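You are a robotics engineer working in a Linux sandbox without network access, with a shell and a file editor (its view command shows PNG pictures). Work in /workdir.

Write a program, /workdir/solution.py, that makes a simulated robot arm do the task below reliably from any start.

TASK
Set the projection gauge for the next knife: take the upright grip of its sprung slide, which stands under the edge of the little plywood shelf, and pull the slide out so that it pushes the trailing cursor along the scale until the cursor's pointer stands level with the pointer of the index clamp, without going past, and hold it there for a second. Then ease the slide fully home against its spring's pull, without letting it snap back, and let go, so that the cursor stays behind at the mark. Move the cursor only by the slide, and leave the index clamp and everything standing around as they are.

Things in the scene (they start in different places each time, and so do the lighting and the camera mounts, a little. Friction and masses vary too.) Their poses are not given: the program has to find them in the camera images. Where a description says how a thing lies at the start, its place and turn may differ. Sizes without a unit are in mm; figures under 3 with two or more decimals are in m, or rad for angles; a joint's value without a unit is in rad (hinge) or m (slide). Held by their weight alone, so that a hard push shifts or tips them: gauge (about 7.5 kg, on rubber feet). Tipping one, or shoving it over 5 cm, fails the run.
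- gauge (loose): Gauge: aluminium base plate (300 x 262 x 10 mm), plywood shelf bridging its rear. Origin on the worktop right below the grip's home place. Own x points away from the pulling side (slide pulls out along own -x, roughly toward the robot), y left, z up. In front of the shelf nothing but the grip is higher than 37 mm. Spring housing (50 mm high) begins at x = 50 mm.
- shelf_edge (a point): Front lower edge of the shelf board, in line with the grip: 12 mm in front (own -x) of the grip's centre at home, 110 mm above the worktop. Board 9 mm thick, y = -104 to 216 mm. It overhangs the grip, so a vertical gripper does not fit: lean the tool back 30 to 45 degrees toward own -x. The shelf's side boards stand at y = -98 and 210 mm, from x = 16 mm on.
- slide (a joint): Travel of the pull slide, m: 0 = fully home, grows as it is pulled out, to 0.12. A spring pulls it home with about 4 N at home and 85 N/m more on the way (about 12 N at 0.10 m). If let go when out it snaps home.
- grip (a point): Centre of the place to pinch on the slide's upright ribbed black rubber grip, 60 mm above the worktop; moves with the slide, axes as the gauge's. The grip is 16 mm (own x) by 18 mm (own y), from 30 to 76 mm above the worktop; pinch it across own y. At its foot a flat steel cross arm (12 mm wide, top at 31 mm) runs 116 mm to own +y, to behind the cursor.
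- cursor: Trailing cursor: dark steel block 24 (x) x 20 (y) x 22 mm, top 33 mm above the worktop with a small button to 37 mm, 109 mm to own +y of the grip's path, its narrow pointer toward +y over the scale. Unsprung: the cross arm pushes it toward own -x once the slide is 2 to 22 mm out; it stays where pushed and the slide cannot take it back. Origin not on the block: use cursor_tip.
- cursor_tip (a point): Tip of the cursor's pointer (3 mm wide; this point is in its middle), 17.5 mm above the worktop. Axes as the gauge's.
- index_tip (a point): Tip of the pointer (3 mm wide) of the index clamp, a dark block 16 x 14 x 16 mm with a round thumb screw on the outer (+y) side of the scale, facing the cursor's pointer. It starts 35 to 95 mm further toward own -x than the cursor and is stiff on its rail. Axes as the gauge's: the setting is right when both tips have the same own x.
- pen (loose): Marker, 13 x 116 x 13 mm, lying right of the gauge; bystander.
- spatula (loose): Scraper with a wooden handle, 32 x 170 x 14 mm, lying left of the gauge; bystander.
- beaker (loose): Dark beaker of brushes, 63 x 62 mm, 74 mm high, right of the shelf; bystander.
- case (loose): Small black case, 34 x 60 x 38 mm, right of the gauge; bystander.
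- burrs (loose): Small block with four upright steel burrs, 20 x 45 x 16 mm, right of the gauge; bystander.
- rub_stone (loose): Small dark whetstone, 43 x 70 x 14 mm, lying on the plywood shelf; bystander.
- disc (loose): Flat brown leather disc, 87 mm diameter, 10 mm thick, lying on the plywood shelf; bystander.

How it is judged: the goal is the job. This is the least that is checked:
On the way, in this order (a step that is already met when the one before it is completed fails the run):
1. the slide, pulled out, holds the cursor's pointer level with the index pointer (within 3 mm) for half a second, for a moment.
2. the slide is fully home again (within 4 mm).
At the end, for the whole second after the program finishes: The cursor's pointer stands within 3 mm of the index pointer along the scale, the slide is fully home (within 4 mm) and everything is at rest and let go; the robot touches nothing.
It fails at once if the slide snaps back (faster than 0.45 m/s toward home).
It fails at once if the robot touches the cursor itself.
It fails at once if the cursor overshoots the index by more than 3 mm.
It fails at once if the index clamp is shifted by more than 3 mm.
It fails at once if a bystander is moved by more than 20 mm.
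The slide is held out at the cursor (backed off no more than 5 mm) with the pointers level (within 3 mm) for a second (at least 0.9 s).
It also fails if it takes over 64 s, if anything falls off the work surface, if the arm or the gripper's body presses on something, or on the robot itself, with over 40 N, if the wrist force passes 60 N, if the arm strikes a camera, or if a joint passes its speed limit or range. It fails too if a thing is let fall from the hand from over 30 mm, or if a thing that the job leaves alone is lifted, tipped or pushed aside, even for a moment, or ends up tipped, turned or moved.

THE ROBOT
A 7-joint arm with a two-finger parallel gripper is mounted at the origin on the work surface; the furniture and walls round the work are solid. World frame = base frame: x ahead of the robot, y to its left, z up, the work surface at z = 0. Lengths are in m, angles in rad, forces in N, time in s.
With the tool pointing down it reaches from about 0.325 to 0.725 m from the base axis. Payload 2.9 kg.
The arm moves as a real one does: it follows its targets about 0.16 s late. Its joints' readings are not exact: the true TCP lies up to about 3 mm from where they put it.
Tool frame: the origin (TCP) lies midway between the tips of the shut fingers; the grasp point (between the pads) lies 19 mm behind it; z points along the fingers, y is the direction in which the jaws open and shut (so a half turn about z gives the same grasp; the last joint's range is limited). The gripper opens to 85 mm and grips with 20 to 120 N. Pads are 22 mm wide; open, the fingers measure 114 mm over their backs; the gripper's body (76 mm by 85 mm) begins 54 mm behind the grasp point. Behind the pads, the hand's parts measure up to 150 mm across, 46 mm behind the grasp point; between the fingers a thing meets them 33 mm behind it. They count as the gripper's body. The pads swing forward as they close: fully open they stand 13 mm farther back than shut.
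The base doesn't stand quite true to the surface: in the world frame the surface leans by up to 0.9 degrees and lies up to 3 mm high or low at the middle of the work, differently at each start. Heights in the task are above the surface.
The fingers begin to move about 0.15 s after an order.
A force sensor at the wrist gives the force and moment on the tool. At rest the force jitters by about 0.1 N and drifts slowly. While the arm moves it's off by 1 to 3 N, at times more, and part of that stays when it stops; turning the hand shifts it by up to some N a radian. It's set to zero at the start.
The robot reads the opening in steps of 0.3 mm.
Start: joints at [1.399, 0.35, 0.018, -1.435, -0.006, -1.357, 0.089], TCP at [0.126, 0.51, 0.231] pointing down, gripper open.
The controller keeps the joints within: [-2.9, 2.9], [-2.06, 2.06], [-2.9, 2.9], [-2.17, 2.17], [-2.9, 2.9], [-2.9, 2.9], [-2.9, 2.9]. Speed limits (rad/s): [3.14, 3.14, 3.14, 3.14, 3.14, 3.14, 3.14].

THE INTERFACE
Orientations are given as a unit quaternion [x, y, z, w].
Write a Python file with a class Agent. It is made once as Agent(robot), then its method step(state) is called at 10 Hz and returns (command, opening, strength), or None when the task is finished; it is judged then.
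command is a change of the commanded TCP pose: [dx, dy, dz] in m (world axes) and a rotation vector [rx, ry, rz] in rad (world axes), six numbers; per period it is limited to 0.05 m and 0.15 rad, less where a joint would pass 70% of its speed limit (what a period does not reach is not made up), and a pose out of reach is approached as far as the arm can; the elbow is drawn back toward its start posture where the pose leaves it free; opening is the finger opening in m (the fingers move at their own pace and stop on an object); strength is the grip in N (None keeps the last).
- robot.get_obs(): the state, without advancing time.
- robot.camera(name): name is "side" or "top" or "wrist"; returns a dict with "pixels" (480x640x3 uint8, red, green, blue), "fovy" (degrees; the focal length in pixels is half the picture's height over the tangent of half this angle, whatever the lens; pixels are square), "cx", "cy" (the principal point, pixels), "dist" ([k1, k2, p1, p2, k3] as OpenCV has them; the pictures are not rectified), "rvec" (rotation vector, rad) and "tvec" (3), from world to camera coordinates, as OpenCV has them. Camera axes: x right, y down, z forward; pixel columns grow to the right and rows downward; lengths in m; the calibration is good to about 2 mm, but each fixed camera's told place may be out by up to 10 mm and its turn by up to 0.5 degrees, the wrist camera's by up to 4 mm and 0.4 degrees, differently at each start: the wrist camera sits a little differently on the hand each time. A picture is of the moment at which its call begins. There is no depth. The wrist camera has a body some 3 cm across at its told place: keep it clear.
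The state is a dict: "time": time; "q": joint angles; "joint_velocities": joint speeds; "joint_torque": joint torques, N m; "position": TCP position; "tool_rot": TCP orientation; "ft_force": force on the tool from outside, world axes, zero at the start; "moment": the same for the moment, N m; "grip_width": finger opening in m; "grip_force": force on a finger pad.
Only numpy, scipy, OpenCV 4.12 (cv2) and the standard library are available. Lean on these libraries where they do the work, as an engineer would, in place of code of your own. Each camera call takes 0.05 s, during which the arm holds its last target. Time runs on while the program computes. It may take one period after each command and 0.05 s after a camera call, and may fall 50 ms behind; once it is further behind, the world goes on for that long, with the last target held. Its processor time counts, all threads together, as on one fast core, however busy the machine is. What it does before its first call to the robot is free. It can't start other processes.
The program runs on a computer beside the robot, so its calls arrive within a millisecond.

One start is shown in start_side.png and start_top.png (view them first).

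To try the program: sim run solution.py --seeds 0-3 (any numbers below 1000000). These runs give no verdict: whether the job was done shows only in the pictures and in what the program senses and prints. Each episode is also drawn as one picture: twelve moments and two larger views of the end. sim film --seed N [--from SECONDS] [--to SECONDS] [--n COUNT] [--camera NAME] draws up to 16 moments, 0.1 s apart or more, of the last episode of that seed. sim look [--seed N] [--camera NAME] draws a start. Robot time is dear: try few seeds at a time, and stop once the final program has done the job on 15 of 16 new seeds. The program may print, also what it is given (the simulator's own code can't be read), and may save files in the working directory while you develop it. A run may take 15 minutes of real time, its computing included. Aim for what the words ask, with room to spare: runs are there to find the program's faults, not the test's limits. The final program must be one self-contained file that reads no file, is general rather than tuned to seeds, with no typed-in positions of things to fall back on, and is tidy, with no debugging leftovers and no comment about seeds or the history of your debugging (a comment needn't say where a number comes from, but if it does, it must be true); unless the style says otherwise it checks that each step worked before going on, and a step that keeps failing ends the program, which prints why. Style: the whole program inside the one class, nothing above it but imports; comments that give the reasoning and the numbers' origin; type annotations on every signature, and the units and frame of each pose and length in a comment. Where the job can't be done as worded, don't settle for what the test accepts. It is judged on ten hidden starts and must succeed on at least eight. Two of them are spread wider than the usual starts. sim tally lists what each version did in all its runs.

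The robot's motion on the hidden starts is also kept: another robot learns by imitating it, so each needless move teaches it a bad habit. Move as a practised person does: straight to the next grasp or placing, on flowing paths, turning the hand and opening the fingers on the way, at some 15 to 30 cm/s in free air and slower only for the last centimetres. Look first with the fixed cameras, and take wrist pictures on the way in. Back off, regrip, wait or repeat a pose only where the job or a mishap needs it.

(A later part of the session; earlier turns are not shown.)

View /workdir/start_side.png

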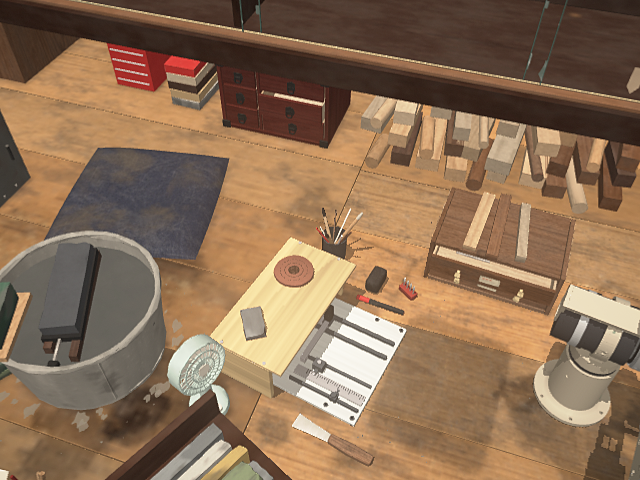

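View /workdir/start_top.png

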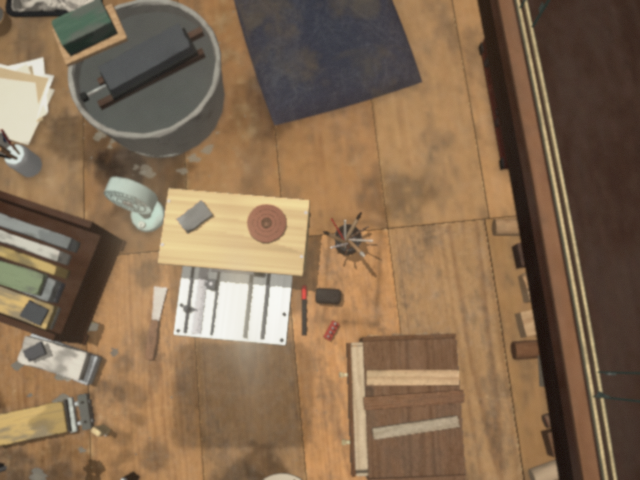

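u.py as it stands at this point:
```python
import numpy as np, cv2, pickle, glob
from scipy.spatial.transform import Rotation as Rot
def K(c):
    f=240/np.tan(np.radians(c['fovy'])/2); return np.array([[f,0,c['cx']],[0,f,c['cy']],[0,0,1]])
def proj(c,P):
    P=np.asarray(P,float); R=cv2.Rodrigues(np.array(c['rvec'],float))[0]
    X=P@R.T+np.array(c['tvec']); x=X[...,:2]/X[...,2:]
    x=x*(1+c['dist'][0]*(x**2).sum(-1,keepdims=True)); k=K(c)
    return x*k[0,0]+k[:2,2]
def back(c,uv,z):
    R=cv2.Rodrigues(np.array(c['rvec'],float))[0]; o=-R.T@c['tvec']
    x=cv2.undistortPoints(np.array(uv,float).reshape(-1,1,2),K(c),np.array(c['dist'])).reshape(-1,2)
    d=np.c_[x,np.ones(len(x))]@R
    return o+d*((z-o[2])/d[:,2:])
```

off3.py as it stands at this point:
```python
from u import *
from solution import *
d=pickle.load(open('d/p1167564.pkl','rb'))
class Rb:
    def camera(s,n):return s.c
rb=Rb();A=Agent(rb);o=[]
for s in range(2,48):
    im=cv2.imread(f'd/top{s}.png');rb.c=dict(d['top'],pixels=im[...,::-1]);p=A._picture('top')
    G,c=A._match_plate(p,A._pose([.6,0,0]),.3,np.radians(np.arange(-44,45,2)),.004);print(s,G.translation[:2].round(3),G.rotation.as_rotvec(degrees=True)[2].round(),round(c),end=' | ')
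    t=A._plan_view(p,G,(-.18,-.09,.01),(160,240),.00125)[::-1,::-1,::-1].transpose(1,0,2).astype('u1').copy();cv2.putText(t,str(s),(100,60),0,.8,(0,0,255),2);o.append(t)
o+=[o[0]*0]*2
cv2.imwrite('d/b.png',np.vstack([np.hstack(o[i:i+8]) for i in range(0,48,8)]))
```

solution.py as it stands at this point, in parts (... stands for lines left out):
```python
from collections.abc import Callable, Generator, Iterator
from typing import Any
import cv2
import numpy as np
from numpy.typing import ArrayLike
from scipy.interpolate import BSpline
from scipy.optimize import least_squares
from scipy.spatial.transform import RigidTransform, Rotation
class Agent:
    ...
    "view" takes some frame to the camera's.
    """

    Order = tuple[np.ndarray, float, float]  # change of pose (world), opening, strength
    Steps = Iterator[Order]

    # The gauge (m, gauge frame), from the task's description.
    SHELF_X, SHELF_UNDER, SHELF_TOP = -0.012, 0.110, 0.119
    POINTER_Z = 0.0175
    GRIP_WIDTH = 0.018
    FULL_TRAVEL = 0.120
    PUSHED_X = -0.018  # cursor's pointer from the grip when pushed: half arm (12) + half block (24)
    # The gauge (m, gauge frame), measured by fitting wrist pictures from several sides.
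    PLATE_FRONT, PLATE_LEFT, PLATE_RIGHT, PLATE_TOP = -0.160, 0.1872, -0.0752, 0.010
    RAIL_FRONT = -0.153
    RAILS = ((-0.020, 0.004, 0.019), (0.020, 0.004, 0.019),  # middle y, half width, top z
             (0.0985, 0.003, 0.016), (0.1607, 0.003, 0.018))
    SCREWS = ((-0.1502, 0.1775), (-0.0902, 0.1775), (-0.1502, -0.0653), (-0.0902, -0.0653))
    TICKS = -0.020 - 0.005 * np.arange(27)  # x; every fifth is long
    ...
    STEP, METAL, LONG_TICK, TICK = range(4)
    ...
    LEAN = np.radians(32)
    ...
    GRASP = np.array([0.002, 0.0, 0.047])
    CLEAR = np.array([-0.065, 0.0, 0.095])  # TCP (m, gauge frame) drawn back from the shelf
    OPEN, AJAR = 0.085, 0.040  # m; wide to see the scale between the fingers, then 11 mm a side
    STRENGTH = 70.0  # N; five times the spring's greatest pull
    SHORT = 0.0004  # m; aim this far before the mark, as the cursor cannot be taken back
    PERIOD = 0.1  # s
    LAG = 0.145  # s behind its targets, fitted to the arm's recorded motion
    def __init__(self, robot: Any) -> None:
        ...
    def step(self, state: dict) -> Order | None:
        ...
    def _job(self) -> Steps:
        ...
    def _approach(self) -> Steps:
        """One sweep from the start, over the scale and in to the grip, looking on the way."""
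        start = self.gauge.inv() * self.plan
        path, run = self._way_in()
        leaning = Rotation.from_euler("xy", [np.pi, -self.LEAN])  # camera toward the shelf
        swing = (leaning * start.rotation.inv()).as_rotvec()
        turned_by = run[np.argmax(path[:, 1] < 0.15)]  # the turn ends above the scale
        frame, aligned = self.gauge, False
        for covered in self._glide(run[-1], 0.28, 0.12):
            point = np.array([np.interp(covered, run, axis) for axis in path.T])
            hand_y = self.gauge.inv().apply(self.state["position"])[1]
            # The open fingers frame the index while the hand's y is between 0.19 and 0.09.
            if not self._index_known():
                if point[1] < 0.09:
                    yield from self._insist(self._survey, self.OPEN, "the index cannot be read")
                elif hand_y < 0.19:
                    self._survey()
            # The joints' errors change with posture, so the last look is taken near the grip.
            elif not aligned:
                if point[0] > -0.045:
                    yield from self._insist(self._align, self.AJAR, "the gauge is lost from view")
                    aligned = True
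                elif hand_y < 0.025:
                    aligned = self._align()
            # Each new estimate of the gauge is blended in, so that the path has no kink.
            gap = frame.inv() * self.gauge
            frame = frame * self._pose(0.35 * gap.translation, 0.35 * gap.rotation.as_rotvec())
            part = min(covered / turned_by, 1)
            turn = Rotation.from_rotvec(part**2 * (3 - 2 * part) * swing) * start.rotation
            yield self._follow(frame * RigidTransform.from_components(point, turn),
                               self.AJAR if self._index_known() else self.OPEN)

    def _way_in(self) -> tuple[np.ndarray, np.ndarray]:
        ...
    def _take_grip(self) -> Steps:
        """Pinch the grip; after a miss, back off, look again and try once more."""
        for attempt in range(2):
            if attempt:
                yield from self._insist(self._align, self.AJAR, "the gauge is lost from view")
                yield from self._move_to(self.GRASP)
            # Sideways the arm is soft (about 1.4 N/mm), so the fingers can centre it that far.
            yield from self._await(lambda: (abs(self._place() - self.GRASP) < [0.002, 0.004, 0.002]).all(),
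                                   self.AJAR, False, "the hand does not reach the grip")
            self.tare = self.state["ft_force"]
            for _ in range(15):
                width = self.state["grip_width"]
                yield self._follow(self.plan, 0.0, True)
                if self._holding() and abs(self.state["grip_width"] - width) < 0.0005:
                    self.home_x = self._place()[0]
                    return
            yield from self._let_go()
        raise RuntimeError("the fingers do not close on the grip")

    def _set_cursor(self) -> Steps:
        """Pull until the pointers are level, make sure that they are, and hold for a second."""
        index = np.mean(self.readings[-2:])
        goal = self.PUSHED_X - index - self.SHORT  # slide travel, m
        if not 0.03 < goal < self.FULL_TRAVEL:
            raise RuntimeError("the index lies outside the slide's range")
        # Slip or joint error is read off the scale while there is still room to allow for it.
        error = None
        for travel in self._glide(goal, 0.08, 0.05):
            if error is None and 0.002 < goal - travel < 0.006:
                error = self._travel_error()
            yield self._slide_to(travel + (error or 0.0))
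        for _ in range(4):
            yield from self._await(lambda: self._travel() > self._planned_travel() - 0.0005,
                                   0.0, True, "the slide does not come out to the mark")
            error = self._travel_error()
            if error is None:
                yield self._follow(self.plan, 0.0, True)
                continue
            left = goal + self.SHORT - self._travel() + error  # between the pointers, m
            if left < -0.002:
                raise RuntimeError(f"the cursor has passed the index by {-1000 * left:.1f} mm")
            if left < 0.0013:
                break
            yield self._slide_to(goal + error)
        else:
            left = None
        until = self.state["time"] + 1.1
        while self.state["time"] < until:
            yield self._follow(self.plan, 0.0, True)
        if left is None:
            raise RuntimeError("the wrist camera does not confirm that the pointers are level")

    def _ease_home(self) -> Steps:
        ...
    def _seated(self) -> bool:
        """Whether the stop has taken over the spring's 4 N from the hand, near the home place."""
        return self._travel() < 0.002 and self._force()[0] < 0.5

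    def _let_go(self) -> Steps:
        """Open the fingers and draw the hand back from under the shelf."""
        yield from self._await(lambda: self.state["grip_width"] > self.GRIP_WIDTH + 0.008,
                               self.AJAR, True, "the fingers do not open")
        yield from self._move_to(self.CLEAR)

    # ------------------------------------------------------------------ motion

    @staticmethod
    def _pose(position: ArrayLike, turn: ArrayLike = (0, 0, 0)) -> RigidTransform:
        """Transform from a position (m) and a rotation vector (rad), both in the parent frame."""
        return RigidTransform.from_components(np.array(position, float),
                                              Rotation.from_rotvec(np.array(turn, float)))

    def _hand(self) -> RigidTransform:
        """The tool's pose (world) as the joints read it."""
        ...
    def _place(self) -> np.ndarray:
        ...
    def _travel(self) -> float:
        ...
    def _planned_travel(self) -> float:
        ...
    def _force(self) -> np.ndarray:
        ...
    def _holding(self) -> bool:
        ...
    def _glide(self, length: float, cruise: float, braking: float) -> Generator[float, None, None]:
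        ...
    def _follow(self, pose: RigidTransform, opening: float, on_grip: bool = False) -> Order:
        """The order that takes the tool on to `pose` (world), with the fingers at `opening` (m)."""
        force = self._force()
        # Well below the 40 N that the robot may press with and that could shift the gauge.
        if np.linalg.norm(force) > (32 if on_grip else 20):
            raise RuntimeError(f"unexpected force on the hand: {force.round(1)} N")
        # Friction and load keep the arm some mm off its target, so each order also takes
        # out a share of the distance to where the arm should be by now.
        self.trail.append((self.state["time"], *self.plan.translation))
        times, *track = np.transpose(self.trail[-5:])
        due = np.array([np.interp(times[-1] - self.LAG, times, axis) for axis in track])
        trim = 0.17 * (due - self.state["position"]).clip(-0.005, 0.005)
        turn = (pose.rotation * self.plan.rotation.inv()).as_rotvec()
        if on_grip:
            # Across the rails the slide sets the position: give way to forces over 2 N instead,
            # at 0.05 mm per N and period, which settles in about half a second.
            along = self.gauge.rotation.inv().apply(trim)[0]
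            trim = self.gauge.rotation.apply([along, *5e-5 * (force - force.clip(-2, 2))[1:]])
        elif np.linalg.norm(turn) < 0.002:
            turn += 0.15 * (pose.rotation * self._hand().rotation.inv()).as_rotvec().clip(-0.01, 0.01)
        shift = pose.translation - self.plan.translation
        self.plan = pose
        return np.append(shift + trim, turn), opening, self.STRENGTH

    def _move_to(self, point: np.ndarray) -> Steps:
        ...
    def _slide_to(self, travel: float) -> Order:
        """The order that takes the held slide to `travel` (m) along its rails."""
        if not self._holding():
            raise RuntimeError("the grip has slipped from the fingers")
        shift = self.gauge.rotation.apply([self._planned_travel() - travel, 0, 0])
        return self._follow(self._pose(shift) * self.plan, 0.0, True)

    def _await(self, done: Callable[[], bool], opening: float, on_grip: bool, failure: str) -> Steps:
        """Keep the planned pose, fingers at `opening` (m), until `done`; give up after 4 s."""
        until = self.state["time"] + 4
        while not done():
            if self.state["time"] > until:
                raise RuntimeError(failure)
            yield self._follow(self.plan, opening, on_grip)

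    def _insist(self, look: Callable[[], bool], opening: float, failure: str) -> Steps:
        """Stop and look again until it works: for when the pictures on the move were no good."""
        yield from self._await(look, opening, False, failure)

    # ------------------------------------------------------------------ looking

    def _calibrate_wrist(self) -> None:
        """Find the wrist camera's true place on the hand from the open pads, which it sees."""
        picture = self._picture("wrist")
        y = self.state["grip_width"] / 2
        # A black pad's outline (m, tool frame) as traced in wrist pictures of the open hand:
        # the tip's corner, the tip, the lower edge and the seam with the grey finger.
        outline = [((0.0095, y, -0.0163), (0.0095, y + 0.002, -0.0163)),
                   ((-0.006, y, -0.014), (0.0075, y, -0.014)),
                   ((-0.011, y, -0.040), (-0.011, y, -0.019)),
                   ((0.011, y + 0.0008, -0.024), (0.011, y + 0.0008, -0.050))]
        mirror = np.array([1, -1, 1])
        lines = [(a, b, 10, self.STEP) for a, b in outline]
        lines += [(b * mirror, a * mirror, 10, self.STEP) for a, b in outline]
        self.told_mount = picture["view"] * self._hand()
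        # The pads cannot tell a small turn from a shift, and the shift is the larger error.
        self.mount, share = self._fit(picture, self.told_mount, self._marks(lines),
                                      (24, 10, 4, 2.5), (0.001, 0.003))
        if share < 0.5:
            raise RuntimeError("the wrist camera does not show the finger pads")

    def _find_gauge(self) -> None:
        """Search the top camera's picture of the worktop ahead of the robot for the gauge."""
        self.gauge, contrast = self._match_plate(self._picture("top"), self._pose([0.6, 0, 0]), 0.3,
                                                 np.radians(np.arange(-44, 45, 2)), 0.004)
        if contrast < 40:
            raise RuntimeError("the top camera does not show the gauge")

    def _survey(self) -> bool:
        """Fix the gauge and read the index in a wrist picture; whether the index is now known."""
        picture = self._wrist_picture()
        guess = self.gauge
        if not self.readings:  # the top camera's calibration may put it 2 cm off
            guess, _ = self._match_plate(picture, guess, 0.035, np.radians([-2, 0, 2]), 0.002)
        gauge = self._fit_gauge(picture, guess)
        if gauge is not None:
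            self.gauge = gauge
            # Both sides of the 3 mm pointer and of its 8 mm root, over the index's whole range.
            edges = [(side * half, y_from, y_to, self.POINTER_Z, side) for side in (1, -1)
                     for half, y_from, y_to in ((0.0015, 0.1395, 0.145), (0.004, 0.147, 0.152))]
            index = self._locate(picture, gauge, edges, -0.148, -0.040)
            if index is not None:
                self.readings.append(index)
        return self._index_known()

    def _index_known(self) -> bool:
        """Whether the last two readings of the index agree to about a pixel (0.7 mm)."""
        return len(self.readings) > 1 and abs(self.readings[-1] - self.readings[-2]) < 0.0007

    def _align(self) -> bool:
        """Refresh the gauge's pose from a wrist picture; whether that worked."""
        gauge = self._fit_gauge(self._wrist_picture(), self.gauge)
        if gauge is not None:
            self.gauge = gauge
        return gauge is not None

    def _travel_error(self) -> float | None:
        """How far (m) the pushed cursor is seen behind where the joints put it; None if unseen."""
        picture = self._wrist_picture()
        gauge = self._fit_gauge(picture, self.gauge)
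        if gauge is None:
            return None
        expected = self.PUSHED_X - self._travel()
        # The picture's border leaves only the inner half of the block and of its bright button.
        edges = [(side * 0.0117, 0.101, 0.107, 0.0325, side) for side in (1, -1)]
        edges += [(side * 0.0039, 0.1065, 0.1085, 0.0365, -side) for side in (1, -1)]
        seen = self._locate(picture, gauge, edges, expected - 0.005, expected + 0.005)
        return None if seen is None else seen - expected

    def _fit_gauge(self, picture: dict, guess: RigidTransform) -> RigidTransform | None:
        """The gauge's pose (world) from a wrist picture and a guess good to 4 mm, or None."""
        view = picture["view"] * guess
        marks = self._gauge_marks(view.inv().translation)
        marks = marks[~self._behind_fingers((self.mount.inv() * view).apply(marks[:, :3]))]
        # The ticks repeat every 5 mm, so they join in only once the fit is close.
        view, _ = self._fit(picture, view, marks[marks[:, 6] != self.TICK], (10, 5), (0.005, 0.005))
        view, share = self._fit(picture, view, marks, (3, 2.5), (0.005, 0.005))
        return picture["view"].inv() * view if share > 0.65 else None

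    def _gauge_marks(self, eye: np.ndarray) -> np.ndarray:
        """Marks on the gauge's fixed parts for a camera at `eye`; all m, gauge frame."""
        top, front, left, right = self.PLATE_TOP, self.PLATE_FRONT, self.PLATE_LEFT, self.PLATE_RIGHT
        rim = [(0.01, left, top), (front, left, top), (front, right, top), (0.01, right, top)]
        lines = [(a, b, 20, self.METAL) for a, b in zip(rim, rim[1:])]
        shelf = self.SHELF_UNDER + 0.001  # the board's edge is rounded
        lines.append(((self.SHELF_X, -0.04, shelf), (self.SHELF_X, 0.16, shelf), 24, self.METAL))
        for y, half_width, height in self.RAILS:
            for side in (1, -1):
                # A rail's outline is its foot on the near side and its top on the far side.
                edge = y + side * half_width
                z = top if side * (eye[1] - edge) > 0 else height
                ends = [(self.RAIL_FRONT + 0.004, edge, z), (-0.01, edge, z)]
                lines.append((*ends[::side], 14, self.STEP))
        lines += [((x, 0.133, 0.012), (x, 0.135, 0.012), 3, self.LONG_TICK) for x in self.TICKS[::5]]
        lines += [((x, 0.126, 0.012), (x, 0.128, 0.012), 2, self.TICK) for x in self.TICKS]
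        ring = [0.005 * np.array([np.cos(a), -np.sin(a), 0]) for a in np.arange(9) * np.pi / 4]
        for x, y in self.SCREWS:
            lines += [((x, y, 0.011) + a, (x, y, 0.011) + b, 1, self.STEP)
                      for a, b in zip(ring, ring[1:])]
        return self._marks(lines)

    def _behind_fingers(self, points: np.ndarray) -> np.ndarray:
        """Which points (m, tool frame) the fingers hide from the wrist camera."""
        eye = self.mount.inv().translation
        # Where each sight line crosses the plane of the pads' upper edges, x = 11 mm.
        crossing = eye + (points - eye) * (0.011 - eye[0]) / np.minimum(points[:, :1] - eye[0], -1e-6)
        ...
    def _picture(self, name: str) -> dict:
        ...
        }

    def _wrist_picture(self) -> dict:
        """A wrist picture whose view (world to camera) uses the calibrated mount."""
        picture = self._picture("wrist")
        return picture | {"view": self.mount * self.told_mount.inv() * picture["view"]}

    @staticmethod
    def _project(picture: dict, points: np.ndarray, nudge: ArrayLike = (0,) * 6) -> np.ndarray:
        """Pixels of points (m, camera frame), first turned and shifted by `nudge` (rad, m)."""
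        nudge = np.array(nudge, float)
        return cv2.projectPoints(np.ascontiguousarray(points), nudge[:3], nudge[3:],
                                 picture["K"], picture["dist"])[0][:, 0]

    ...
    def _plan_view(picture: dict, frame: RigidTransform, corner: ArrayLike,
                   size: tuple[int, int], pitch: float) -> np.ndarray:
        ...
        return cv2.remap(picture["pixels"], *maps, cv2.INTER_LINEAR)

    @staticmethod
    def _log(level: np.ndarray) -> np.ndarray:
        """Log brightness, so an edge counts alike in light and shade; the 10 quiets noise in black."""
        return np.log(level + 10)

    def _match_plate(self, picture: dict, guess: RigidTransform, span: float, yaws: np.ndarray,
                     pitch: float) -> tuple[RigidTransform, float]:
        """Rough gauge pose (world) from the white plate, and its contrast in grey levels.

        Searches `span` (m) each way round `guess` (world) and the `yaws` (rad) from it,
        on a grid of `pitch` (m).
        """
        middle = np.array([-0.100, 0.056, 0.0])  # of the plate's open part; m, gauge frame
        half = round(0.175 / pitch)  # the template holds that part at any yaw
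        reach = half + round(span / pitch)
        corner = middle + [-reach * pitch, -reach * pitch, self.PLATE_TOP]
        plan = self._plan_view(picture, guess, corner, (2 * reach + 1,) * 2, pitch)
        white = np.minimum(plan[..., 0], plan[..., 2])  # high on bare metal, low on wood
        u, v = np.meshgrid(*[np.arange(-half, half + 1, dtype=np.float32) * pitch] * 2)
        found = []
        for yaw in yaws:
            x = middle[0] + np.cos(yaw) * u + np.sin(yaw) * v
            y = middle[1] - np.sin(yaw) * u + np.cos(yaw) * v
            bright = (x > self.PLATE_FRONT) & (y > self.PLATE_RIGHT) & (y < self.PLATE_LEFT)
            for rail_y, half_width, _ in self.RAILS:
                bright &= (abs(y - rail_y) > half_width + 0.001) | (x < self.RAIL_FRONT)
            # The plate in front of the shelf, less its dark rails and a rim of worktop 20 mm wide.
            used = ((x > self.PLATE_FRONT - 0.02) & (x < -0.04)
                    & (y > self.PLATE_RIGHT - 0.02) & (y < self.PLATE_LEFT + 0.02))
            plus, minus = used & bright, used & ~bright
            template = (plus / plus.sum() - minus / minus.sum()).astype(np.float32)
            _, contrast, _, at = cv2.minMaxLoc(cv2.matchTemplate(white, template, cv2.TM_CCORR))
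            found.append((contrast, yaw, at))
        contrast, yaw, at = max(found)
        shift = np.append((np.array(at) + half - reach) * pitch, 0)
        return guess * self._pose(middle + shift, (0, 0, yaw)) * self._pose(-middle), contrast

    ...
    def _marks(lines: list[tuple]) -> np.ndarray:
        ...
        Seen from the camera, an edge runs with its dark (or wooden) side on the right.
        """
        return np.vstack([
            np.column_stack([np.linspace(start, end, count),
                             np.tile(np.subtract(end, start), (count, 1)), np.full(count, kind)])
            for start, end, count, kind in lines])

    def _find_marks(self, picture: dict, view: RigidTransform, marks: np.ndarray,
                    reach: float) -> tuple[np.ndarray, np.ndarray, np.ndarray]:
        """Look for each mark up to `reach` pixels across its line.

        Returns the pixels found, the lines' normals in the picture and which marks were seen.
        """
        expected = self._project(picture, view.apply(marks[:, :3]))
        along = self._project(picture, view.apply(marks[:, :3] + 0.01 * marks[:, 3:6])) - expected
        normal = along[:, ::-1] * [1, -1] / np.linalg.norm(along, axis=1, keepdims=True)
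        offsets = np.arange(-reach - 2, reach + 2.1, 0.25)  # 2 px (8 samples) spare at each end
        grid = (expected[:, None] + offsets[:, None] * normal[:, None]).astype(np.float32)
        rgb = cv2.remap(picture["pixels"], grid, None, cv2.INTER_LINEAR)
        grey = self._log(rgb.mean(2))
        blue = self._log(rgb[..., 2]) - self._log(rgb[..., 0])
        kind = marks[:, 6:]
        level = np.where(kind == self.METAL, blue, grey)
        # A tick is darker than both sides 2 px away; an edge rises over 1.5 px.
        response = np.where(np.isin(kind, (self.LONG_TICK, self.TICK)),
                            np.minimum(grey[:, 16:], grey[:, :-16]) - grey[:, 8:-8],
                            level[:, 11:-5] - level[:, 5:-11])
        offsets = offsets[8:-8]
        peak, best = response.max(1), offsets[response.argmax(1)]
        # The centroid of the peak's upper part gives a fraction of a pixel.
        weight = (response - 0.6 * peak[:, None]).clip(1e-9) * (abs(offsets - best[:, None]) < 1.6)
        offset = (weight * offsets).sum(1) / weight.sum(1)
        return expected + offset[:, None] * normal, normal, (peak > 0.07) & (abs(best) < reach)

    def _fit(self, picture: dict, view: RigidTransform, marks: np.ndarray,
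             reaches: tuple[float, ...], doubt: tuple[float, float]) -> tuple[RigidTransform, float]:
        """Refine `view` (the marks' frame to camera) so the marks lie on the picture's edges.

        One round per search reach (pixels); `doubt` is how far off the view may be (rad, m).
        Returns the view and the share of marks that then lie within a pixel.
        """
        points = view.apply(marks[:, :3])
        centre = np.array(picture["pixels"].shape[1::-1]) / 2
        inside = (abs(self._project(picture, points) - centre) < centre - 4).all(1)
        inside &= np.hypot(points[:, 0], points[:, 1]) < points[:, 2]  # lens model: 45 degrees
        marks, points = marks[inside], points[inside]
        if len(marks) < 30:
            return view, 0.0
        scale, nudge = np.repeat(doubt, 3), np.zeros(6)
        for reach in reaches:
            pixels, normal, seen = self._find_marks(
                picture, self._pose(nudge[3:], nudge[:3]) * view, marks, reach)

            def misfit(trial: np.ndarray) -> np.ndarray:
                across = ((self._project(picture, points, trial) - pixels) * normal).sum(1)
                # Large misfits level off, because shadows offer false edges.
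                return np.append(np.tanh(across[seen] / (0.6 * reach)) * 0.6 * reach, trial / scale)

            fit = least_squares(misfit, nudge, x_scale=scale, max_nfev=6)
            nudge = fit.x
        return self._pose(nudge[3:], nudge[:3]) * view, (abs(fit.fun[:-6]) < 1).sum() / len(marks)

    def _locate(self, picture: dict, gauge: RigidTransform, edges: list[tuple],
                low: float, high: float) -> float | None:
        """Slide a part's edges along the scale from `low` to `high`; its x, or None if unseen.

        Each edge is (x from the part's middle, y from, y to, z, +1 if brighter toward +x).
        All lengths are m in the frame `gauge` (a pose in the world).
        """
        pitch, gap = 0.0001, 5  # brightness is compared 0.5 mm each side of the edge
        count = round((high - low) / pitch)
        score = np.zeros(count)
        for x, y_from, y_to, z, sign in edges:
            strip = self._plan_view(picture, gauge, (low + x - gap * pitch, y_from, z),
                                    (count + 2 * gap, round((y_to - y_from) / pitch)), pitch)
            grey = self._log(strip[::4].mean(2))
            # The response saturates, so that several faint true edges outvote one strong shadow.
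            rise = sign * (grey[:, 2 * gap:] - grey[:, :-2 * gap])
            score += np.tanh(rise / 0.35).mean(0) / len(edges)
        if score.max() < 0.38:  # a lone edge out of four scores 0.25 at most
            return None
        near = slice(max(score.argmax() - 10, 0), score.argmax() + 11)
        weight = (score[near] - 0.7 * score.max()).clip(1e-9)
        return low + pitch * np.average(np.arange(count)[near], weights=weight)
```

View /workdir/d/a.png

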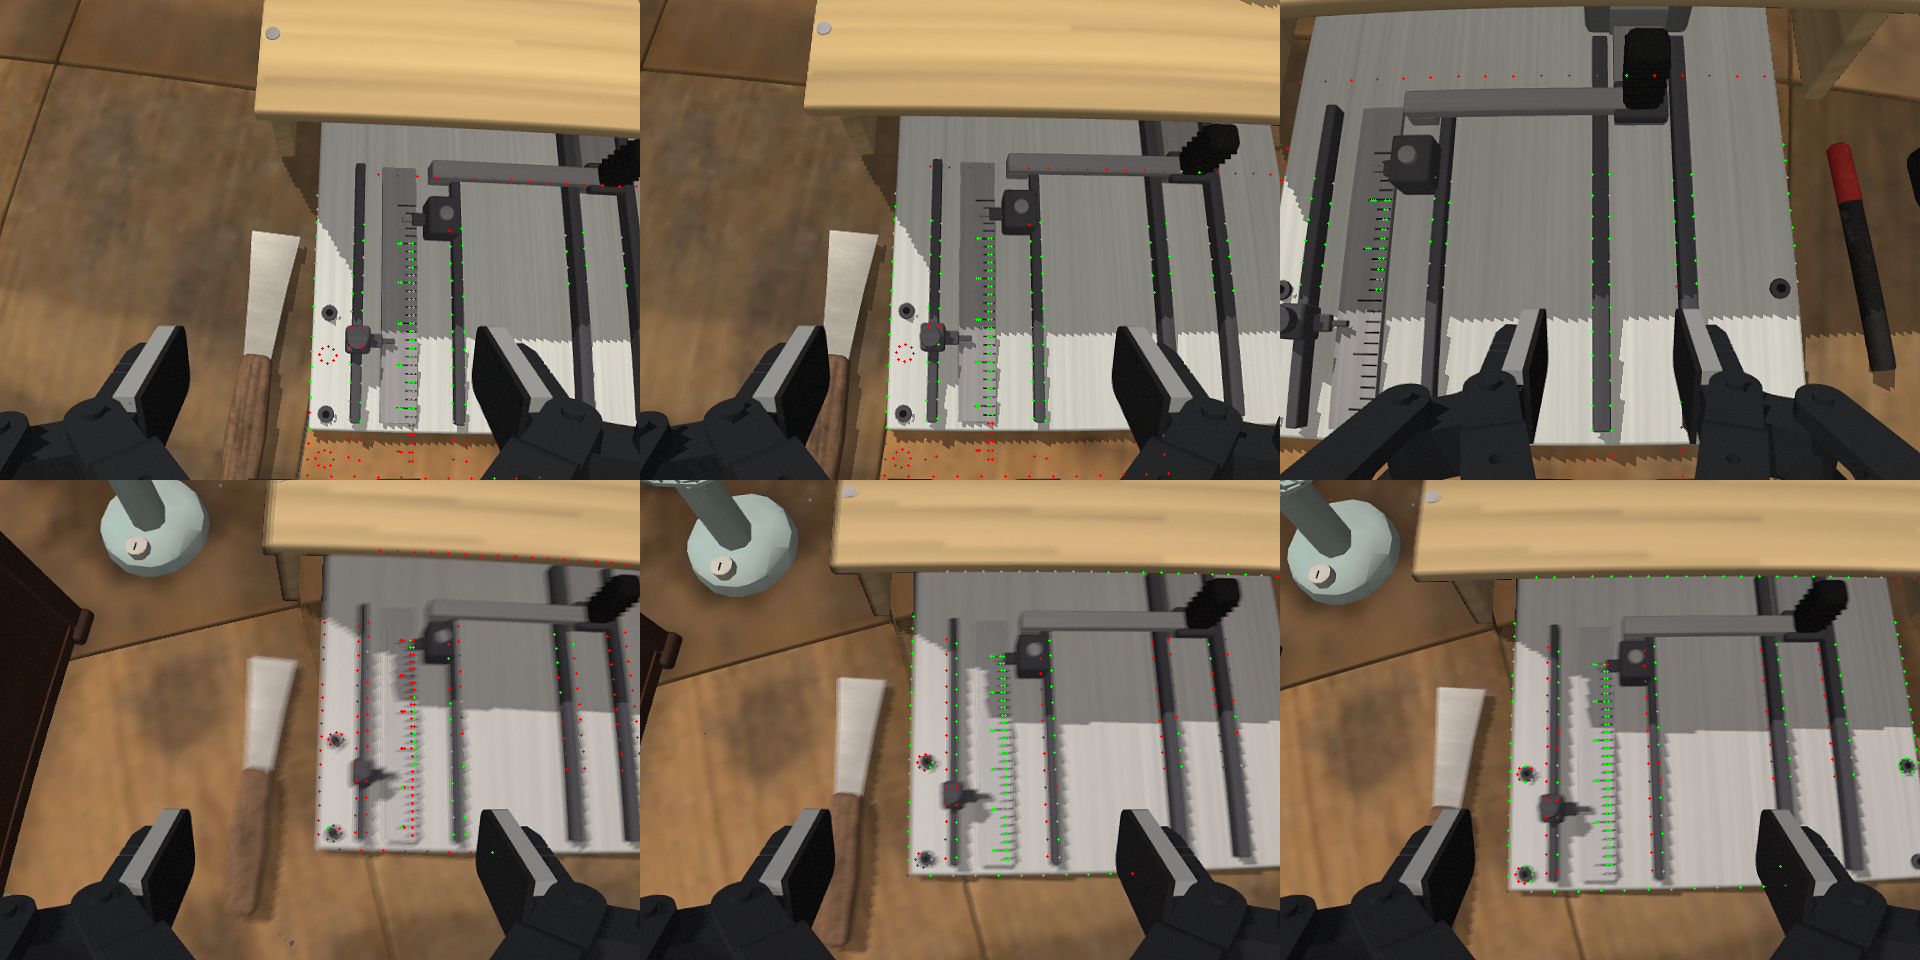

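```bash
cd /workdir; python3 - <<'E'
s=open('solution.py').read()
def rep(a,b):
    global s
    assert a in s,a
    s=s.replace(a,b)
rep('''        white = np.minimum(plan[..., 0], plan[..., 2])  # high on bare metal, low on wood
''','''        # Bright and, above all, not brown: shadows change the brightness but not the colour.
        red, blue = self._log(plan[..., 0]), self._log(plan[..., 2])
        white = blue + 2 * (blue - red)
''')
rep("and its contrast in grey levels.","and its contrast with its surround.")
rep("if contrast < 40:","if contrast < 0.5:")
rep('''        Returns the view and the share of marks that then lie within a pixel.
''','''        Returns the view and the share of marks that then lie within about 1.5 pixels. That is
        the least share among the kinds, as rails and ticks also fit a view shifted along them.
''')
rep('''        return self._pose(nudge[3:], nudge[:3]) * view, (abs(fit.fun[:-6]) < 1).sum() / len(marks)
''','''        seen[seen] = abs(fit.fun[:-6]) < 1.15
        shares = [seen[marks[:, 6] == kind].mean() for kind in (self.STEP, self.METAL, self.TICK)
                  if (marks[:, 6] == kind).sum() >= 6]
        return self._pose(nudge[3:], nudge[:3]) * view, min(shares)
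''')
rep("share > 0.65","share > 0.55")
rep('''    def _insist(self, look: Callable[[], bool], opening: float, failure: str) -> Steps:
        """Stop and look again until it works: for when the pictures on the move were no good."""
        yield from self._await(look, opening, False, failure)

''','')
rep('''self._insist(self._survey, self.OPEN, "the index cannot be read")''','''self._await(self._survey, self.OPEN, "the index cannot be read")''')
s=s.replace("self._insist(","self._await(")
rep('''            # The open fingers frame the index while the hand's y is between 0.19 and 0.09.
''','''            # The open fingers frame the index while the hand's y is between 0.19 and 0.09.
            # The hand stops to look only if the pictures taken on the move were no good.
''')
rep("opening: float, on_grip: bool, failure: str) -> Steps:","opening: float, failure: str,\n               on_grip: bool = False) -> Steps:")
rep('''            # Sideways the arm is soft (about 1.4 N/mm), so the fingers can centre it that far.
            yield from self._await(lambda: (abs(self._place() - self.GRASP) < [0.002, 0.004, 0.002]).all(),
                                   self.AJAR, False, "the hand does not reach the grip")
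''','''            # The last 3 mm are made up while the fingers close.
            yield from self._await(lambda: abs(self._place() - self.GRASP).max() < 0.003,
                                   self.AJAR, "the hand does not reach the grip")
''')
rep('''                yield self._follow(self.plan, 0.0, True)
                if self._holding() and''','''                yield self._follow(self.plan, 0.0, on_grip=width < self.GRIP_WIDTH + 0.006)
                if self._holding() and''')
rep('''0.0, True, "the slide does not come out to the mark")''','''0.0, "the slide does not come out to the mark", on_grip=True)''')
rep('''self.AJAR, True, "the fingers do not open")''','''self.AJAR, "the fingers do not open", on_grip=True)''')
s=s.replace("0.0, True)","0.0, on_grip=True)")
rep('''        return self._travel() < 0.002 and self._force()[0] < 0.5
''','''        travel, pull = self._travel(), self._force()[0]
        # Away from where it was picked up, only a clear push counts: the sensor errs by 3 N.
        return (travel < 0.001 and pull < 0.5) or (travel < 0.006 and pull < -4)
''')
rep('''give way to forces over 2 N instead,
            # at 0.05 mm per N and period, which settles in about half a second.''','''give way instead, at 0.05 mm per N
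            # and period, to forces over the 7 N or so that the pull itself brings about.''')
rep("force.clip(-2, 2)","force.clip(-7, 7)")
rep("0.28, 0.12)","0.28, 0.10)")
open('solution.py','w').write(s)
E
python3 off3.py >/dev/null; sed -i 's/round(c),end/round(c,2),end/' off3.py; python3 off3.py; echo
cat > off4.py <<'E'
from u import *
from solution import *
import sys
A=Agent(None);T=RigidTransform.from_matrix;rng=np.random.default_rng(0)
f0=A._fit
def ff(*a):
    r=f0(*a);A.sh=r[1];return r
A._fit=ff
for f in sorted(glob.glob('d/r*.pkl')):
  L,N=pickle.load(open(f,'rb'))
  if N[0][0]!='pic':continue
  print(f)
  Gt=T(L[-1][2])
  if '29788' in f:Gt=Gt*A._pose([.03,0,0])
  for k,(name,st,a,G,m) in enumerate(N):
    A.state=st;A.mount=T(m);p=dict(a[0],pixels=a[0]['pixels'].astype('f4'),view=T(a[0]['view']))
    G=A._fit_gauge(p,Gt);out='%.2f'%A.sh;ref=Gt if G is None else G
    bad=[]
    for dx in(-30,-25,-15,-10,-5,5,10,15,25,30):
        g=A._fit_gauge(p,ref*A._pose([dx/1e3,0,0]))
        if g is not None and abs((ref.inv()*g).translation[0])>.002:bad.append((dx,round(float(A.sh),2)))
    e=[]
    if k<2:
      for i in range(8):
        g0=A._pose(np.r_[ref.translation[:2],0],[0,0,ref.rotation.as_rotvec()[2]])*A._pose(np.r_[rng.uniform(-.022,.022,2),0],[0,0,rng.uniform(-.035,.035)])
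        g=A._fit_gauge(p,A._match_plate(p,g0,.035,np.radians([-2,0,2]),.002)[0]);e.append(None if g is None else round(float(np.linalg.norm((ref.inv()*g).translation)*1e3),1))
    print('  ',k,out,'false accepts',bad,e)
E
OMP_NUM_THREADS=1 python3 off4.py
```

```text
2 [ 0.606 -0.12 ] -12.0 1.38 | 3 [ 0.602 -0.055] -2.0 1.34 | 4 [ 0.617 -0.053] -10.0 1.36 | 5 [ 0.626 -0.046] -6.0 1.44 | 6 [ 0.627 -0.125] -8.0 1.26 | 7 [ 0.629 -0.017] -10.0 1.37 | 8 [ 0.577 -0.078] 12.0 1.5 | 9 [ 0.57 -0.18] 2.0 1.43 | 10 [ 0.658 -0.17 ] -6.0 1.29 | 11 [ 0.541 -0.009] -16.0 1.31 | 12 [ 0.618 -0.048] -12.0 1.39 | 13 [ 0.635 -0.081] -8.0 1.21 | 14 [ 0.563 -0.094] 8.0 1.38 | 15 [ 0.526 -0.008] -18.0 1.24 | 16 [ 0.631 -0.065] -8.0 1.35 | 17 [ 0.644 -0.123] -4.0 1.31 | 18 [ 0.569 -0.141] -16.0 1.42 | 19 [ 0.603 -0.115] -14.0 1.27 | 20 [ 0.621 -0.049] 6.0 1.27 | 21 [ 0.639 -0.123] -14.0 1.22 | 22 [ 0.578 -0.22 ] 2.0 1.39 | 23 [ 0.641 -0.177] -10.0 1.43 | 24 [ 0.626 -0.195] -2.0 1.34 | 25 [ 0.638 -0.079] -2.0 1.09 | 26 [ 0.574 -0.084] 2.0 1.29 | 27 [ 0.618 -0.086] -6.0 1.37 | 28 [0.518 0.016] -12.0 1.31 | 29 [ 0.561 -0.109] -10.0 1.43 | 30 [ 0.602 -0.127] -2.0 1.34 | 31 [ 0.65  -0.184] 2.0 1.44 | 32 [ 0.58  -0.115] -4.0 1.33 | 33 [ 0.591 -0.063] -14.0 1.25 | 34 [ 0.6   -0.125] 4.0 1.3 | 35 [ 0.593 -0.162] 12.0 1.25 | 36 [ 0.579 -0.213] -8.0 1.38 | 37 [ 0.612 -0.077] 4.0 1.39 | 38 [ 0.6   -0.063] -4.0 1.28 | 39 [ 0.57  -0.016] -12.0 1.4 | 40 [ 0.64  -0.177] -22.0 1.29 | 41 [ 0.633 -0.161] 6.0 1.35 | 42 [ 0.594 -0.179] -2.0 1.22 | 43 [ 0.592 -0.178] 10.0 1.55 | 44 [ 0.564 -0.198] 10.0 1.35 | 45 [ 0.571 -0.21 ] 8.0 1.28 | 46 [ 0.646 -0.276] 2.0 1.48 | 47 [ 0.653 -0.061] -16.0 1.38 | 
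d/r29788.pkl
   0 0.02 false accepts [(-10, 0.93), (-5, 0.93)] [None, None, None, None, 7.7, None, None, None]
   1 0.96 false accepts [] [0.1, 0.1, 0.1, 0.1, 0.1, 0.1, 0.1, 0.1]
   2 0.84 false accepts [(10, 0.79), (15, 0.72), (25, 0.65), (30, 0.67)] []
   3 0.68 false accepts [] []
d/r31960.pkl
   0 0.88 false accepts [] [None, None, 0.1, 0.1, 0.1, 0.2, None, 0.1]
   1 0.88 false accepts [] [0.1, 0.1, 0.2, 0.2, 0.2, 0.2, 0.2, 0.1]
   2 0.75 false accepts [] []
   3 0.95 false accepts [] []
   4 0.90 false accepts [(15, 0.73), (25, 0.62), (30, 0.57)] []
   5 0.91 false accepts [(-15, 0.56)] []
d/r48183.pkl
   0 0.94 false accepts [] [0.0, 0.0, 0.0, 0.0, 0.0, 0.0, 0.0, 0.0]
   1 0.93 false accepts [] [0.0, 0.0, 0.0, 0.0, 0.0, 0.0, 0.0, 0.0]
   2 0.77 false accepts [(25, 0.56), (30, 0.59)] []
   3 0.95 false accepts [(10, 0.8), (15, 0.73), (25, 0.62), (30, 0.57)] []
   4 0.97 false accepts [(-5, 1.0), (5, 0.92), (10, 0.85), (15, 0.79), (25, 0.69), (30, 0.65)] []
   5 0.92 false accepts [(-15, 0.56)] []
d/r48273.pkl
   0 0.43 false accepts [] [None, None, None, None, None, None, None, None]
   1 0.60 false accepts [] [0.6, 0.7, 0.5, 0.5, 0.5, 0.4, 0.4, 0.4]
   2 0.58 false accepts [] []
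   3 0.55 false accepts [] []
   4 0.96 false accepts [(10, 0.82), (15, 0.75), (25, 0.64), (30, 0.6)] []
   5 1.00 false accepts [(-5, 0.59), (5, 0.92), (10, 0.85), (15, 0.79), (25, 0.7), (30, 0.66)] []
   6 0.92 false accepts [(-15, 0.57)] []
d/r48801.pkl
   0 0.93 false accepts [] [0.0, 0.1, None, None, None, 0.1, 0.0, 0.0]
   1 0.94 false accepts [] [0.1, 0.0, 0.0, 0.0, 0.0, 0.0, 0.0, 0.0]
   2 0.82 false accepts [(25, 0.57), (30, 0.62)] []
   3 0.94 false accepts [] []
   4 1.00 false accepts [] []
   5 0.94 false accepts [(-15, 0.57)] []
d/r60251.pkl
   0 0.89 false accepts [] [None, None, None, 0.1, None, None, None, None]
   1 0.93 false accepts [] [0.1, 0.1, 0.1, 0.1, 0.1, 0.1, 0.1, 0.1]
   2 0.70 false accepts [] []
   3 0.94 false accepts [(5, 0.82), (10, 0.82), (15, 0.75), (25, 0.64), (30, 0.6)] []
   4 1.00 false accepts [(-5, 0.9), (5, 0.92), (10, 0.86), (15, 0.8), (25, 0.71), (30, 0.67)] []
   5 0.93 false accepts [(-15, 0.63), (-10, 0.6)] []
```

```bash
cd /workdir; python3 - <<'E'
import re
s=open('solution.py').read()
def rep(a,b):
    global s
    assert a in s,a
    s=s.replace(a,b)
def cut(a,b,new=''):
    global s
    i=s.index(a);j=s.index(b,i);s=s[:i]+new+s[j:]
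cut('    def _match_plate(','    @staticmethod\n    def _marks')
cut('    def _find_gauge(','    def _survey(','''    def _find_gauge(self) -> None:
        """Find the gauge roughly: slide a template of its plate over the top camera's picture."""
        pitch = 0.004  # m per cell
        corner = np.array([0.05, -0.6, self.PLATE_TOP])  # world; all the worktop within reach ahead
        plan = self._plan_view(self._picture("top"), RigidTransform.identity(), corner, (240, 290), pitch)
        # Bright and, above all, not brown: shadows change the brightness but not the colour.
        red, blue = self._log(plan[..., 0]), self._log(plan[..., 2])
        white = blue + 2 * (blue - red)
        middle = np.array([-0.100, 0.056, self.PLATE_TOP])  # of the plate's open part; gauge frame
        half = round(0.175 / pitch)  # the template holds that part at any yaw
        u, v = np.meshgrid(*[np.arange(-half, half + 1) * pitch] * 2)
        found = []
        for yaw in np.radians(np.arange(-44, 45, 2)):
            x = middle[0] + np.cos(yaw) * u + np.sin(yaw) * v
            y = middle[1] - np.sin(yaw) * u + np.cos(yaw) * v
            bright = (x > self.PLATE_FRONT) & (y > self.PLATE_RIGHT) & (y < self.PLATE_LEFT)
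            for rail_y, half_width, _ in self.RAILS:
                bright &= (abs(y - rail_y) > half_width + 0.001) | (x < self.RAIL_FRONT)
            # The plate in front of the shelf, less its dark rails and a rim of worktop 20 mm wide.
            used = ((x > self.PLATE_FRONT - 0.02) & (x < -0.04)
                    & (y > self.PLATE_RIGHT - 0.02) & (y < self.PLATE_LEFT + 0.02))
            plus, minus = used & bright, used & ~bright
            template = (plus / plus.sum() - minus / minus.sum()).astype(np.float32)
            _, contrast, _, at = cv2.minMaxLoc(cv2.matchTemplate(white, template, cv2.TM_CCORR))
            found.append((contrast, yaw, at))
        contrast, yaw, (column, row) = max(found)
        if contrast < 0.6:  # the plate scores 1.1 to 1.6
            raise RuntimeError("the top camera does not show the gauge")
        centre = corner + pitch * np.array([column + half, row + half, 0])
        self.gauge = self._pose(centre, (0, 0, yaw)) * self._pose(-middle)

''')
cut('''        guess = self.gauge
        if not self.readings:''','        if gauge is not None:','''        gauge = self._fit_gauge(picture, rough=not self.readings)
''')
rep("self._fit_gauge(self._wrist_picture(), self.gauge)","self._fit_gauge(self._wrist_picture())")
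rep("self._fit_gauge(picture, self.gauge)","self._fit_gauge(picture)")
cut('    def _fit_gauge(','    def _gauge_marks(','''    def _fit_gauge(self, picture: dict, rough: bool = False) -> RigidTransform | None:
        """The gauge's pose (world) from a wrist picture, or None if the model does not fit.

        Starts from the present estimate, which is good to 4 mm, or to 25 mm if `rough`.
        """
        view = picture["view"] * self.gauge
        if rough:
            # Only the borders between wood and metal cannot be mistaken from that far.
            marks = self._gauge_marks(picture, view)
            view, _ = self._fit(picture, view, marks[marks[:, 6] == self.METAL], (64, 32, 16),
                                (0.002, 0.004))
        marks = self._gauge_marks(picture, view)
        # The ticks repeat every 5 mm, so they join in only once the fit is close.
        view, _ = self._fit(picture, view, marks[marks[:, 6] != self.TICK], (10, 5), (0.005, 0.005))
        view, fitting = self._fit(picture, view, marks, (3, 2.5), (0.005, 0.005))
        # Rails and ticks also fit a pose shifted along them; the shelf's and plate's fronts do not.
        fronts = fitting[(marks[:, 6] == self.METAL) & (marks[:, 3] == 0)]
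        if fitting.sum() < max(0.55 * len(marks), 40) or (len(fronts) > 8 and fronts.mean() < 0.5):
            return None
        return picture["view"].inv() * view

''')
rep('''    def _gauge_marks(self, eye: np.ndarray) -> np.ndarray:
        """Marks on the gauge's fixed parts for a camera at `eye`; all m, gauge frame."""
''','''    def _gauge_marks(self, picture: dict, view: RigidTransform) -> np.ndarray:
        """Marks (m, gauge frame) on the fixed parts that the wrist camera sees with this `view`."""
        eye = view.inv().translation
''')
rep('''                      for a, b in zip(ring, ring[1:])]
        return self._marks(lines)
''','''                      for a, b in zip(ring, ring[1:])]
        marks = self._marks(lines)
        points = view.apply(marks[:, :3])
        centre = np.array(picture["pixels"].shape[1::-1]) / 2
        inside = (abs(self._project(picture, points) - centre) < centre - 4).all(1)
        inside &= np.hypot(points[:, 0], points[:, 1]) < points[:, 2]  # lens model: 45 degrees
        return marks[inside & ~self._behind_fingers(self.mount.inv().apply(points))]
''')
cut('''        Returns the view and the share of marks''','        scale, nudge','''        Returns the view and which marks then lie within about 1.5 pixels of an edge.
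        """
        if len(marks) == 0:
            return view, np.zeros(0, bool)
        points = view.apply(marks[:, :3])
''')
rep("reaches: tuple[float, ...], doubt: tuple[float, float]) -> tuple[RigidTransform, float]:","reaches: tuple[float, ...],\n             doubt: tuple[float, float]) -> tuple[RigidTransform, np.ndarray]:")
rep("marks: np.ndarray,\n             reaches:","marks: np.ndarray, reaches:")
cut("        shares = [","\n    def _locate",'''        return self._pose(nudge[3:], nudge[:3]) * view, seen
''')
rep('''        self.mount, share = self._fit(picture, self.told_mount, self._marks(lines),
                                      (24, 10, 4, 2.5), (0.001, 0.003))
        if share < 0.5:''','''        self.mount, fitting = self._fit(picture, self.told_mount, self._marks(lines),
                                        (24, 10, 4, 2.5), (0.001, 0.003))
        if fitting.mean() < 0.5:''')
rep("SHELF_X, SHELF_UNDER, SHELF_TOP = -0.012, 0.110, 0.119","SHELF_X, SHELF_UNDER = -0.012, 0.110")
open('solution.py','w').write(s)

s=open('off4.py').read()
s=s.replace("A.sh=r[1];","A.sh=r[1].mean();").replace("A._fit=ff","A._fit=ff\ndef FG(p,g,r=False):\n    A.gauge=g;return A._fit_gauge(p,r)").replace("G=A._fit_gauge(p,Gt)","G=FG(p,Gt,k<2)").replace("g=A._fit_gauge(p,ref","g=FG(p,ref").replace("A._fit_gauge(p,A._match_plate(p,g0,.035,np.radians([-2,0,2]),.002)[0])","FG(p,g0,True)").replace("range(8)","range(16)").replace("[.03,0,0]","[.025,0,0]").replace("(-.022,.022","(-.025,.025")
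open('off4.py','w').write(s)
s=open('off3.py').read()
s=s.replace("G,c=A._match_plate(p,A._pose([.6,0,0]),.3,np.radians(np.arange(-44,45,2)),.004)","A._find_gauge();G=A.gauge;c=0")
open('off3.py','w').write(s)
s=open('dev.txt').read()
s=s.replace("s.share=r[1];","s.share=r[1].mean();").replace("def _fit_gauge(s,p,g):\n        G=super()._fit_gauge(p,g)","def _fit_gauge(s,p,rough=False):\n        g=s.gauge;G=super()._fit_gauge(p,rough)").replace("s._fit_gauge(p,s.gauge)","s._fit_gauge(p)")
open('dev.txt','w').write(s)
E
python3 off3.py | cut -c1-400; OMP_NUM_THREADS=1 python3 off4.py
```

```text
2 [ 0.608 -0.12 ] -12.0 0 | 3 [ 0.604 -0.055] -2.0 0 | 4 [ 0.615 -0.053] -10.0 0 | 5 [ 0.628 -0.046] -6.0 0 | 6 [ 0.629 -0.125] -8.0 0 | 7 [ 0.627 -0.017] -10.0 0 | 8 [ 0.575 -0.078] 12.0 0 | 9 [ 0.572 -0.18 ] 2.0 0 | 10 [ 0.656 -0.17 ] -6.0 0 | 11 [ 0.539 -0.009] -16.0 0 | 12 [ 0.616 -0.048] -12.0 0 | 13 [ 0.637 -0.081] -8.0 0 | 14 [ 0.565 -0.094] 8.0 0 | 15 [ 0.528 -0.008] -18.0 0 | 16 [ 0.633 -
d/r29788.pkl
   0 0.97 false accepts [] [0.0, 0.1, 0.0, 0.0, 0.1, 0.1, 0.0, 0.1, 0.1, 0.0, 0.0, 0.0, 0.1, 0.0, 0.0, 0.0]
   1 0.96 false accepts [] [0.1, 0.0, 0.0, 0.0, 0.0, 0.0, 0.0, 0.1, 0.0, 0.1, 0.0, 0.0, 0.0, 0.0, 0.0, 0.1]
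   2 0.94 false accepts [(10, 0.77), (15, 0.76), (25, 0.75), (30, 0.75)] []
   3 0.92 false accepts [] []
d/r31960.pkl
   0 0.91 false accepts [] [0.2, 0.1, 0.1, 0.2, 0.2, 0.1, 0.2, 0.0, 0.2, 0.1, 0.0, 0.1, 0.1, 0.1, 0.1, 0.0]
   1 0.91 false accepts [] [0.1, 0.1, 0.1, 0.1, 0.1, 0.1, 0.1, 0.1, 0.1, 0.1, 0.1, 0.1, 0.1, 0.1, 0.1, 0.1]
   2 0.93 false accepts [(30, 0.7)] []
   3 0.96 false accepts [(30, 0.73)] []
   4 0.94 false accepts [(15, 0.86), (25, 0.82), (30, 0.74)] []
   5 0.94 false accepts [] []
d/r48183.pkl
   0 0.97 false accepts [] [0.1, 0.0, 0.0, 0.0, 0.0, 0.0, 0.0, 0.0, 0.0, 0.0, 0.1, 0.0, 0.0, 0.0, 0.0, 0.0]
   1 0.96 false accepts [] [0.0, 0.0, 0.1, 0.1, 0.0, 0.1, 0.0, 0.1, 0.1, 0.3, 0.1, 0.0, 0.0, 0.0, 0.0, 0.0]
   2 0.92 false accepts [(25, 0.68), (30, 0.71)] []
   3 0.97 false accepts [(10, 0.87), (15, 0.85), (25, 0.83), (30, 0.73)] []
   4 0.99 false accepts [(-5, 0.94), (5, 0.89), (10, 0.88), (15, 0.83), (25, 0.79), (30, 0.71)] []
   5 0.96 false accepts [] []
d/r48273.pkl
   0 0.64 false accepts [] [0.4, 0.4, 0.4, 0.5, 0.5, 0.4, 0.3, 0.4, 0.4, 0.3, 0.4, 0.5, 0.5, 0.5, 0.5, 0.3]
   1 0.81 false accepts [] [0.4, 0.7, 0.3, 0.2, 0.4, 0.5, 0.7, 0.3, 0.4, 0.2, 1.5, 0.2, 1.2, 0.3, 0.2, 0.4]
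   2 0.79 false accepts [] []
   3 0.75 false accepts [] []
   4 0.99 false accepts [(10, 0.84), (15, 0.83), (25, 0.82), (30, 0.7)] []
   5 1.00 false accepts [(-5, 0.84), (5, 0.87), (10, 0.85), (15, 0.81), (25, 0.8), (30, 0.71)] []
   6 0.95 false accepts [] []
d/r48801.pkl
   0 0.95 false accepts [] [0.1, 0.0, 0.0, 0.1, 0.0, 0.1, 0.0, 0.0, 0.1, 0.0, 0.0, 0.1, 0.0, 0.0, 0.1, 0.0]
   1 0.95 false accepts [] [0.0, 0.0, 0.0, None, 0.0, 0.0, 0.0, 0.0, 0.0, 0.0, 0.0, 0.0, 0.0, 0.0, 0.0, 0.0]
   2 0.91 false accepts [(25, 0.69), (30, 0.71)] []
   3 0.97 false accepts [] []
   4 1.00 false accepts [(25, 0.79), (30, 0.8)] []
   5 0.95 false accepts [] []
d/r60251.pkl
   0 0.93 false accepts [] [0.0, 0.1, 0.0, 0.0, 0.0, 0.1, 0.1, 0.1, 0.0, 0.1, 0.1, 0.1, 0.0, 0.1, 0.0, 0.0]
   1 0.95 false accepts [] [0.1, 0.1, 0.2, 0.1, 0.2, 0.1, 0.1, 0.1, 0.2, 0.1, 0.1, 0.2, 0.2, 0.1, 0.2, 0.2]
   2 0.88 false accepts [(30, 0.7)] []
   3 0.96 false accepts [(5, 0.86), (10, 0.84), (15, 0.84), (25, 0.8), (30, 0.7)] []
   4 1.00 false accepts [(-5, 0.89), (5, 0.89), (10, 0.85), (15, 0.82), (25, 0.78), (30, 0.71)] []
   5 0.95 false accepts [] []
```

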